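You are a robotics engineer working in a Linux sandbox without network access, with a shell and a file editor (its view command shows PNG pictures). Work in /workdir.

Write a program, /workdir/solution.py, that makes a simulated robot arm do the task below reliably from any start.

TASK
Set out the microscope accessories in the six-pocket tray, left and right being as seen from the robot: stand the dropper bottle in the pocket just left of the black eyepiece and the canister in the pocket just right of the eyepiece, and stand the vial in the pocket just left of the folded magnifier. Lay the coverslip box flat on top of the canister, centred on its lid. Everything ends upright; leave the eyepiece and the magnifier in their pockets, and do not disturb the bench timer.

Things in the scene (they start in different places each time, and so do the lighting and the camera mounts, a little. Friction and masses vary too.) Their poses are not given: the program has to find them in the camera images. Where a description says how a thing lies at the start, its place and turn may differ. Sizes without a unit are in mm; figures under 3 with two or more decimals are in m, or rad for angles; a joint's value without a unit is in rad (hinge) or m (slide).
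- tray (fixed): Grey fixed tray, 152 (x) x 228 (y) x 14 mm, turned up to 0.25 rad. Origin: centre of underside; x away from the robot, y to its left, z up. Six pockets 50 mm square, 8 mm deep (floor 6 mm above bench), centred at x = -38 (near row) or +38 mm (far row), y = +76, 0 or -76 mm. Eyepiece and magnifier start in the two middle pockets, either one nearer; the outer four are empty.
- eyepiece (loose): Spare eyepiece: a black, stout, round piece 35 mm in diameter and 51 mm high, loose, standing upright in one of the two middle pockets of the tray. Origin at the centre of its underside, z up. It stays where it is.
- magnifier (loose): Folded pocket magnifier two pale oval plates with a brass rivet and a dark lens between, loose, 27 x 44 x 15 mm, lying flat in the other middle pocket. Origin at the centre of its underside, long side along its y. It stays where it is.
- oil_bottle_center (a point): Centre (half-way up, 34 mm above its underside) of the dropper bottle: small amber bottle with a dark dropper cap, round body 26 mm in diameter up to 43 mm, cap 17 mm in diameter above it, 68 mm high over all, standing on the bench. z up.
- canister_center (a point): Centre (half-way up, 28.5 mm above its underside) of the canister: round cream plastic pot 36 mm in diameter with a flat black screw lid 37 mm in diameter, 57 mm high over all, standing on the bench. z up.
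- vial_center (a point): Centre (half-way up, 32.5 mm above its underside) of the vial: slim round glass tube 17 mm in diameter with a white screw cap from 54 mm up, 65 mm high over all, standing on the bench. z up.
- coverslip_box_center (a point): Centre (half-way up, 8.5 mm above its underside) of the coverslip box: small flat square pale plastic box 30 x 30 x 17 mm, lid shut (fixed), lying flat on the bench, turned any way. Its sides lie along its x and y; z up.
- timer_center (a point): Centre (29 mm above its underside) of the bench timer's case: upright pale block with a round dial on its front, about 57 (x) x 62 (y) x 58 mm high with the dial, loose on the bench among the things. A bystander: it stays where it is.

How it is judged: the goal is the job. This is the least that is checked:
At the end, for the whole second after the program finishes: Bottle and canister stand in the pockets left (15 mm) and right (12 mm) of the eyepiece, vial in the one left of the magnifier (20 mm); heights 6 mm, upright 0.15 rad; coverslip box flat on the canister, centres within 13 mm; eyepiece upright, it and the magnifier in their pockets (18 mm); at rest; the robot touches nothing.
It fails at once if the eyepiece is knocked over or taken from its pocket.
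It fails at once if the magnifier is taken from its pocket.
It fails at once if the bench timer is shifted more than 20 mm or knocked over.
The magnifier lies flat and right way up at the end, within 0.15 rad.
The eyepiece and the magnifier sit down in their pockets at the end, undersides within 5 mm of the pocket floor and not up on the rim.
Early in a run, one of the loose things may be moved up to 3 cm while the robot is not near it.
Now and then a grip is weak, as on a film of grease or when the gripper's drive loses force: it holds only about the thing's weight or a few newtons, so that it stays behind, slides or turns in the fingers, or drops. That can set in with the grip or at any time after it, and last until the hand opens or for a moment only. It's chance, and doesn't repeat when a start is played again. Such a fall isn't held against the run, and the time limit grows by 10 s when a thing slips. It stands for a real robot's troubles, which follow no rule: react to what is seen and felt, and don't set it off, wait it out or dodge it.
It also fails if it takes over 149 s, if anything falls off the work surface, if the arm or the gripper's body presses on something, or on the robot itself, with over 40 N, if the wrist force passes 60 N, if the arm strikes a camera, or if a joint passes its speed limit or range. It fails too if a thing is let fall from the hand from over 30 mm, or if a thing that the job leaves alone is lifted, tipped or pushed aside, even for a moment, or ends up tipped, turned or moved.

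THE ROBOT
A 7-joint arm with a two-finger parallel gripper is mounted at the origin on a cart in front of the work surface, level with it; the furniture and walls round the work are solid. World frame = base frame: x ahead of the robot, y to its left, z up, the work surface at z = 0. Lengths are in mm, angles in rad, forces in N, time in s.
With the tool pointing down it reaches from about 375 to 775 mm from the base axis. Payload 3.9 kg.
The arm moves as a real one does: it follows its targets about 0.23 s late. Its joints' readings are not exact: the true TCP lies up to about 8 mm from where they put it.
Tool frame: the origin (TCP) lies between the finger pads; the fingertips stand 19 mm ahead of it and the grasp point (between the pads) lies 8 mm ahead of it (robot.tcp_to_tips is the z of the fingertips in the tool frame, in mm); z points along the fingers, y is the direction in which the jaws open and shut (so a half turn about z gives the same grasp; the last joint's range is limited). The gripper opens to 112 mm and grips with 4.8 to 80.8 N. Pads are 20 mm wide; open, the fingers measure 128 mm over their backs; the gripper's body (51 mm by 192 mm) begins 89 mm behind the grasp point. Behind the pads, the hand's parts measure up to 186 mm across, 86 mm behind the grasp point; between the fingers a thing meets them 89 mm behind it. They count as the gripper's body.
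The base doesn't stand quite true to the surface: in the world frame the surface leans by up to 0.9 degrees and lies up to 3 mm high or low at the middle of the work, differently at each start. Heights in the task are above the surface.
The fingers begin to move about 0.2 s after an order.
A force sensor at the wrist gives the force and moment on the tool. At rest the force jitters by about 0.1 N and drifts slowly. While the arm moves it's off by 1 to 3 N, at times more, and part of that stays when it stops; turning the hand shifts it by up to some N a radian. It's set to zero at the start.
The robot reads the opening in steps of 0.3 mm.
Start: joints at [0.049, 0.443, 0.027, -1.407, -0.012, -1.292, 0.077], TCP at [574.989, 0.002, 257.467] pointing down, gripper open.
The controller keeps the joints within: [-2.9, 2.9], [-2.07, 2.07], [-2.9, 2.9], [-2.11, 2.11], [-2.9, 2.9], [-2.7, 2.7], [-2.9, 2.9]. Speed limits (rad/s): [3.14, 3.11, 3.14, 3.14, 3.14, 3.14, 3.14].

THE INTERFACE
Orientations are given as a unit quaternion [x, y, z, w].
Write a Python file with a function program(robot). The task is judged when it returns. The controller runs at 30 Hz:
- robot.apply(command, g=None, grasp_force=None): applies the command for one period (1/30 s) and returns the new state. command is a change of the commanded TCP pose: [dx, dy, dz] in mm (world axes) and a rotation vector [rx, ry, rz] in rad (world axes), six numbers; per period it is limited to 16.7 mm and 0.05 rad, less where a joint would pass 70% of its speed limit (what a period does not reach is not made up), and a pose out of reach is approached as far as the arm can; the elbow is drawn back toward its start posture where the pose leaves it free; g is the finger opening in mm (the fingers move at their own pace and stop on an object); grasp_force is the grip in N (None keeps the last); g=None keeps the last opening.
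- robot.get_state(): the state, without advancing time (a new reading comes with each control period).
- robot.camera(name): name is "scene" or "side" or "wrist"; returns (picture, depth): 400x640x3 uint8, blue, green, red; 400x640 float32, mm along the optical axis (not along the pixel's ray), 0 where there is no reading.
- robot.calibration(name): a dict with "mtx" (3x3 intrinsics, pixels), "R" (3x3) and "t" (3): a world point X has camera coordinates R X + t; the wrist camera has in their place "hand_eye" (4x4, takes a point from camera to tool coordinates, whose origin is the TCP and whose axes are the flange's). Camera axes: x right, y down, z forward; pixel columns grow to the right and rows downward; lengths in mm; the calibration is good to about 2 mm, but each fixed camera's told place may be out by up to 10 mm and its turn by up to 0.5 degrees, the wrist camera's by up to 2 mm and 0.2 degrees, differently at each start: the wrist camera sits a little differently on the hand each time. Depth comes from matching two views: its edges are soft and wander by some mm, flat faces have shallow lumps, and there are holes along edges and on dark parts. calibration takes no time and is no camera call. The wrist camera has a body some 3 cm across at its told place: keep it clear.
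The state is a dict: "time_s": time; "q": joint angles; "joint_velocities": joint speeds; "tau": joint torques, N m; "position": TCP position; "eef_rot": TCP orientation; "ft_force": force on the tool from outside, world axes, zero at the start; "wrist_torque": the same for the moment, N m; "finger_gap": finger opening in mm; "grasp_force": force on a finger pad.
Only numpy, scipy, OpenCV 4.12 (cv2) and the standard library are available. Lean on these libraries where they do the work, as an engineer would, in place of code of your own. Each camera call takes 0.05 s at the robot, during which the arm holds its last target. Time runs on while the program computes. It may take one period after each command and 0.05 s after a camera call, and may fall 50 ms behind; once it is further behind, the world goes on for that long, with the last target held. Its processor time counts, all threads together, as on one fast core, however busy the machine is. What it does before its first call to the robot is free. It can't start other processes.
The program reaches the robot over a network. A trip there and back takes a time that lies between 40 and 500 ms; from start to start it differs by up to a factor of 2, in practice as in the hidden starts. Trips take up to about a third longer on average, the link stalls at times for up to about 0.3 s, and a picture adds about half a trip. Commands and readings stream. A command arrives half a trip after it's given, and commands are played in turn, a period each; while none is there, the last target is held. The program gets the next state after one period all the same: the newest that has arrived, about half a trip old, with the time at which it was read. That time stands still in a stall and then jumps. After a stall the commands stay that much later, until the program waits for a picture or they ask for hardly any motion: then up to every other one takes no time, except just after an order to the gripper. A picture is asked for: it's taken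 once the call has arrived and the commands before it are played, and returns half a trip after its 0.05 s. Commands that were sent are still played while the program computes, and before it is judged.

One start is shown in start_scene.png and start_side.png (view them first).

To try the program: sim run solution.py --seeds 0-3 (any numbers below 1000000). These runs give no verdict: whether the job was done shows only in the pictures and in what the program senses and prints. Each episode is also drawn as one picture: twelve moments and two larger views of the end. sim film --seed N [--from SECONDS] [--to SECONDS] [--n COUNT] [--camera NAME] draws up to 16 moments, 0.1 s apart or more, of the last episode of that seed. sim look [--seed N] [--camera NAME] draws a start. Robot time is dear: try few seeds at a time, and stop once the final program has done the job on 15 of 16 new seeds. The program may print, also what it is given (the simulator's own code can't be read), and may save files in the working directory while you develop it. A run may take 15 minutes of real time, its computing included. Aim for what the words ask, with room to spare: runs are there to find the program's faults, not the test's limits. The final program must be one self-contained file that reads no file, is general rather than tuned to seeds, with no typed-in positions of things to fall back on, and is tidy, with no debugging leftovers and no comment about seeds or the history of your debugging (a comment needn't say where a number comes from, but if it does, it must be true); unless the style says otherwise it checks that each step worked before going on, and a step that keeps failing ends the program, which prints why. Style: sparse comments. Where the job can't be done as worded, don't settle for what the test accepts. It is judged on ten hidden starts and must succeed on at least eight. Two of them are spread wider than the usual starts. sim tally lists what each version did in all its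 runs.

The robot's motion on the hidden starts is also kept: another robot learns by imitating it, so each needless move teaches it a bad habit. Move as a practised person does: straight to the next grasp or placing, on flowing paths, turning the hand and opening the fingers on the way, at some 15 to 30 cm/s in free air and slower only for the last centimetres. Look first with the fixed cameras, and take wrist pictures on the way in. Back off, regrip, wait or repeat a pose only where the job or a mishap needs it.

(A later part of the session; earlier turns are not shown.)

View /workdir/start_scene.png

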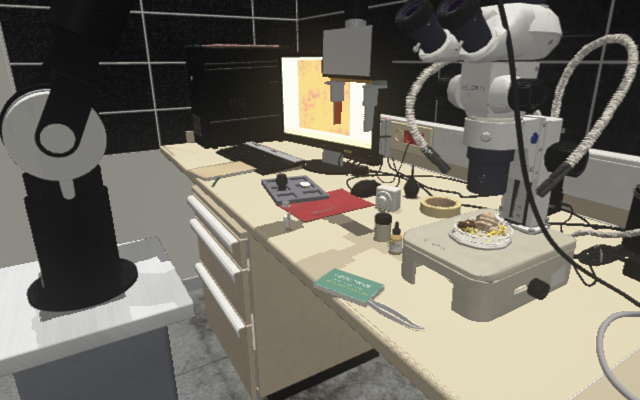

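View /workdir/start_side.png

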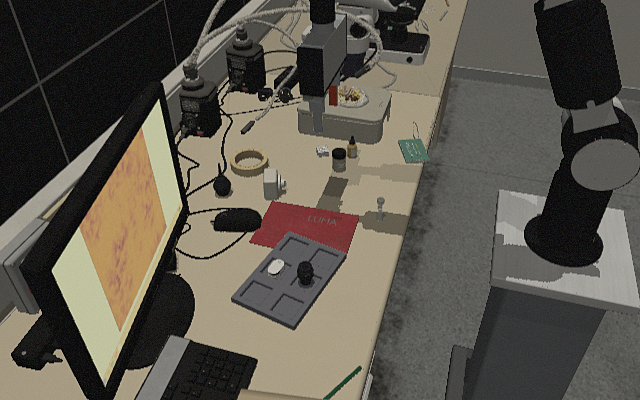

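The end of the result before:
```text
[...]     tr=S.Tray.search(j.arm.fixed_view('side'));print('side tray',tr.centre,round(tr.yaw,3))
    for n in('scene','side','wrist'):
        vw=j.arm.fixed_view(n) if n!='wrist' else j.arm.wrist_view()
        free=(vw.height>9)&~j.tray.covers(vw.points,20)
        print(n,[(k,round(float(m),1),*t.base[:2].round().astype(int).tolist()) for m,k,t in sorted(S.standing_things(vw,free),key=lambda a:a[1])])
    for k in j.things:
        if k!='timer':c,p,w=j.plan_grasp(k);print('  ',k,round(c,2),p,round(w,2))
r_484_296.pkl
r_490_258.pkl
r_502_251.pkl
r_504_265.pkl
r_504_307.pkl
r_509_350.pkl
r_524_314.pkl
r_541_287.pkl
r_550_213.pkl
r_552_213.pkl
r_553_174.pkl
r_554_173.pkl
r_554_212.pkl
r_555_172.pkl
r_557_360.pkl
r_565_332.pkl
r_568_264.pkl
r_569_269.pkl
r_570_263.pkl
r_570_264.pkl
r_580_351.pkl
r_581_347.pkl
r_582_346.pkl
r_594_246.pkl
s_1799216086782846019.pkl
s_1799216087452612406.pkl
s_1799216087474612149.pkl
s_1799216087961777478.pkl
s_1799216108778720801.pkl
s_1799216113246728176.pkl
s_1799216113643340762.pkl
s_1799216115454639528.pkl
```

View /workdir/pics/part_3_205.png

```bash
cd /workdir && sed -n 300,352p solution.py; echo ......; sed -n 874,912p solution.py; cat ed.py; cat v.py | head -30; cat pl.py; cat ends.py
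```

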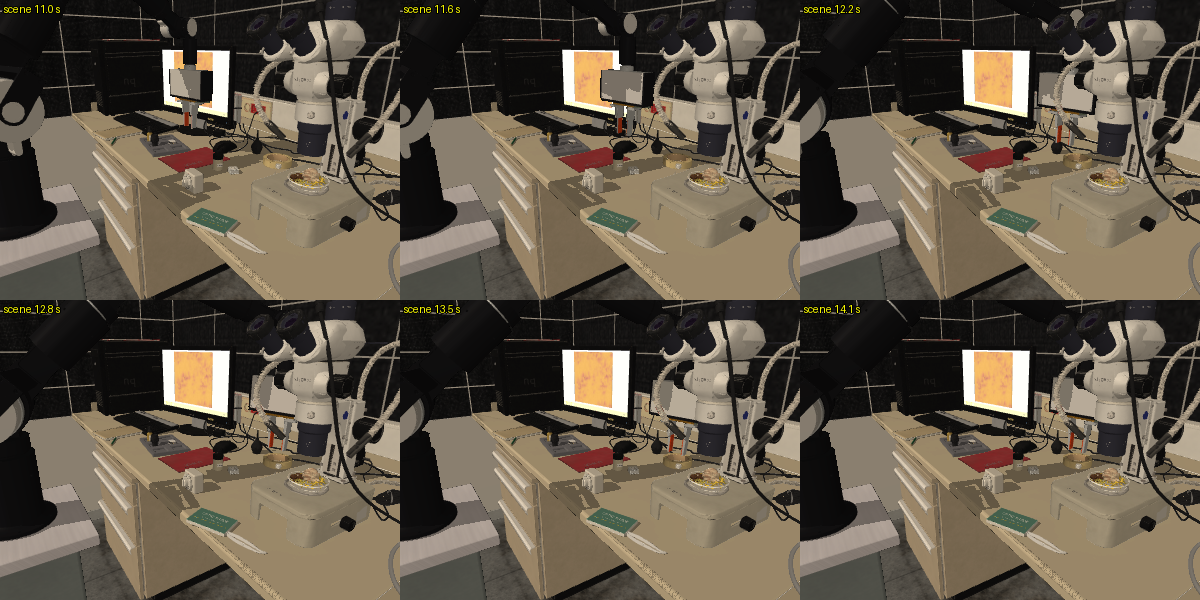

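```text
            for kind in kinds:
                shape = SHAPES[kind]
                slack = (3.5 if view.hand else 8) + (5 if kind == "bottle" and top < shape.height else 0)
                misfit = abs(top + (3 if kind == "bottle" else 0) - shape.height) / slack
                if (misfit < 1 and dark == shape.dark_top and shape.widths[0] < width < shape.widths[1]
                        and span < shape.widths[1] + (5 if view.hand else 20)):
                    thing = Thing(view.at(middle), UP, sure=bool(view.hand), points=voxels(points, 5))
                    if kind in ("box", "timer") and view.hand:
                        centre, sides, angle = cv2.minAreaRect(points[crown, :2].astype(np.float32))
                        thing.base = view.at(np.array(centre))
                        thing.yaw = np.radians(angle) + np.pi / 2 * (sides[0] > sides[1])
                        face = (30, 30) if kind == "box" else (34, 57)
                        thing.sure = np.abs(np.sort(sides) - face).max() < 5.5
                        if kind == "timer" and thing.sure:
                            thing.points = timer_points(view, thing.base, thing.yaw)
                    found.append((misfit, kind, thing))
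    return sorted(found, key=lambda item: item[0])


def fixture_points(points):
    """Thins out the points on tall furniture, drops strays and bridges the gaps that the arm hides."""
    points = voxels(points, 10, 2)
    points = points[cKDTree(points).query_ball_point(points, 20, return_length=True) >= 4]
    high = voxels(points[points[:, 2] > 330], 25)
    pairs = cKDTree(high).query_pairs(140, output_type="ndarray")
    return np.vstack([points, voxels(high[pairs].mean(axis=1), 15)])


def centred(view, kind, base):
    """Refits the axis of a round thing that stands near base. None if it is not there."""
    shape = SHAPES[kind]
    high = view.points[view.height > 20]
    points = high[(length(high[:, :2] - base[:2]) < shape.radius + 8) & (high[:, 2] < base[2] + shape.height + 6)]
    if len(points) < 40:
        return None
    points = thin(points, 500).astype(float)
    fitted, share = robust_fit(lambda p: surface_distance(kind, points, p, UP), base)
    return fitted if share > 0.7 and abs(fitted[2] - base[2]) < 4 else None


def seen_through(view, kind, base):
    """True if the camera sees past the place where the top of a standing thing should be."""
    level = base[2] + (34 if kind == "bottle" else SHAPES[kind].height)
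    points = view.points[::2]
    points = points[points[:, 2] < level + 36]
    crossing = view.origin + (points - view.origin) * ((level - view.origin[2]) / (points[:, 2:] - view.origin[2]))
    stops = points[length(crossing[:, :2] - base[:2]) < 9, 2]
    return len(stops) > 40 and np.mean(stops > level - 6) < 0.15


def pose_in_hand(view, kind, hold, lowest):
    """Fits the thing between the fingers to the points above the lowest height. None if not seen."""
    shape = SHAPES[kind]
......
        pose = np.r_[self.view.at(spot, height), yaw, 0.]
        while crowding(pose, opening, self.fixtures) > 0.1 and abs(pose[1]) > 15:
            pose[1] -= 15 * np.sign(pose[1])
        self.travel(pose, opening)
        self.view = self.arm.look()
        self.tray = self.tray.refined(self.view)
        return self.view

    def search(self, kind):
        """Looks for a thing whose place is not known, in widening steps."""
        others = [thing.base for other, thing in self.things.items() if other not in self.placed]
        last = self.lost.get(kind, np.mean(others or [self.arm.pose[:3]], axis=0))
        self.things.pop(kind, None)
        for shift, height in (((0, 0), 190), ((-70, 0), 280), ((0, 170), 280), ((80, 0), 280), ((0, -170), 280)):
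            view = self.overview(last[:2] + shift, height, 100)
            if kind not in self.update(view):
                thing = fallen_thing(view, kind, self.loose_points(view, kind))
                if not thing:
                    continue
                self.things[kind] = thing
            thing = self.things[kind]
            self.box_tumbled |= kind == "box" and kind in self.lost
            self.lost.pop(kind, None)
            if kind != "box" and thing.axis[2] > 0.99 and length(thing.base - self.goal(kind)) < 6:
                self.placed.add(kind)
            return
        raise GiveUp(f"the {kind} is nowhere to be seen")

    def sight(self, kind, again):
        """Measures the thing from above, and returns the points of whatever is near it."""
        view = self.view = self.arm.look(at_rest=again or self.failures[kind] > 0)
        old, shape = self.things[kind], SHAPES[kind]
        if self.tray.covers(old.base, 70):
            self.tray = self.tray.refined(view)
        seen = self.update(view)
        thing = seen.get(kind)
        if kind != "box" and (thing or old).axis[2] > 0.99:
            base = centred(view, kind, (thing or old).base)
            if base is not None:
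s=open('solution.py').read()
def rep(a,b):
    global s
    assert s.count(a)==1,(s.count(a),a)
    s=s.replace(a,b)
def between(a,b,new):
    global s
    i=s.index(a);j=s.index(b,i);s=s[:i]+new+s[j:]
def save(): open('solution.py','w').write(s)
import pickle,glob,numpy as np,cv2
from scipy.spatial.transform import Rotation as Ro
Ds=[pickle.load(open(f,'rb')) for f in sorted(glob.glob('d/s_*.pkl'))]
def pose(D,n,s=None):
    c=D[n+'_c']
    if 'R' in c: return c['R'].T,-c['R'].T@c['t']
    s=s or D['s'];R=Ro.from_quat(s['eef_rot']).as_matrix();H=c['hand_eye']
    return R@H[:3,:3],R@H[:3,3]+s['position']
def cloud(D,n):
    im,d=D[n];K=D[n+'_c']['mtx'];R,t=pose(D,n)
    v,u=np.mgrid[:400,:640]
    P=np.stack([(u-K[0,2])/K[0,0]*d,(v-K[1,2])/K[1,1]*d,d],-1)@R.T+t
    return P,d>0
if __name__=='__main__':
  for k in (0,4):
    cv2.imwrite('pics/m%d.png'%k,np.vstack([np.hstack([D[n][0] for n in('scene','side','wrist')]) for D in Ds[k:k+4]]))
  for D in Ds: print([pose(D,n)[1].round() for n in('scene','side','wrist')])
import sys,pickle,numpy as np,cv2
L,P,cal=pickle.load(open(sys.argv[1],'rb'))
t=np.array([l['time_s'] for l in L]);pos=np.array([l['position'] for l in L]);F=np.array([l['ft_force'] for l in L])
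k=np.r_[True,np.diff(t)>0];tt=t[k];v=np.linalg.norm(np.gradient(pos[k],tt,axis=0),axis=1)
W=1900;im=np.full((900,W,3),255,np.uint8);sx=W/t[-1]
def pl(t,y,y0,s,c):cv2.polylines(im,[np.c_[t*sx,y0-y*s].astype(np.int32)],False,c,1);cv2.line(im,(0,y0),(W,y0),(200,200,200))
pl(tt,v,220,.6,(0,0,0));pl(t,pos[:,2],480,1,(200,0,0));pl(t,np.array([l['finger_gap'] for l in L]),620,1,(0,120,0));pl(t,np.array([l['grasp_force'] for l in L]),620,2,(0,0,220))
for i,c in enumerate([(0,0,255),(0,160,0),(255,0,0)]):pl(t,F[:,i],820,6,c)
for p in P:cv2.line(im,(int(p['b']['time_s']*sx),0),(int(p['b']['time_s']*sx),900),(200,200,100))
for s in range(0,int(t[-1]),2):cv2.putText(im,'|%d'%s,(int(s*sx),895),0,.4,0)
cv2.imwrite('pics/pl.png',im)
ims=[cv2.resize(p['im'][0][:300],(480,225),interpolation=cv2.INTER_AREA) for p in P if p['n']=='wrist']
for i,p in zip(ims,[p for p in P if p['n']=='wrist']):cv2.putText(i,'%.1f'%p['b']['time_s'],(5,15),0,.5,(255,0,0),2)
ims+=[ims[0]*0]*(-len(ims)%4)
cv2.imwrite('pics/w.png',np.vstack([np.hstack(ims[i:i+4]) for i in range(0,len(ims),4)]))
import sys,glob,cv2,numpy as np
rows=[]
for s in sys.argv[1:]:
    im=cv2.imread(sorted(glob.glob('pics/film_*_%s.png'%s),key=lambda f:int(f.split('_')[1]))[-1])
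    z=lambda a:cv2.resize(a,(450,270),interpolation=cv2.INTER_CUBIC)
    r=np.hstack([z(im[675:1000,30:570]),z(im[790:1070,640:1107]),z(im[90:162,100:220]),z(im[540:612,1000:1120])]);cv2.putText(r,s,(5,20),0,.7,(255,0,0),2);rows.append(r)
cv2.imwrite('pics/e.png',np.vstack(rows))
```

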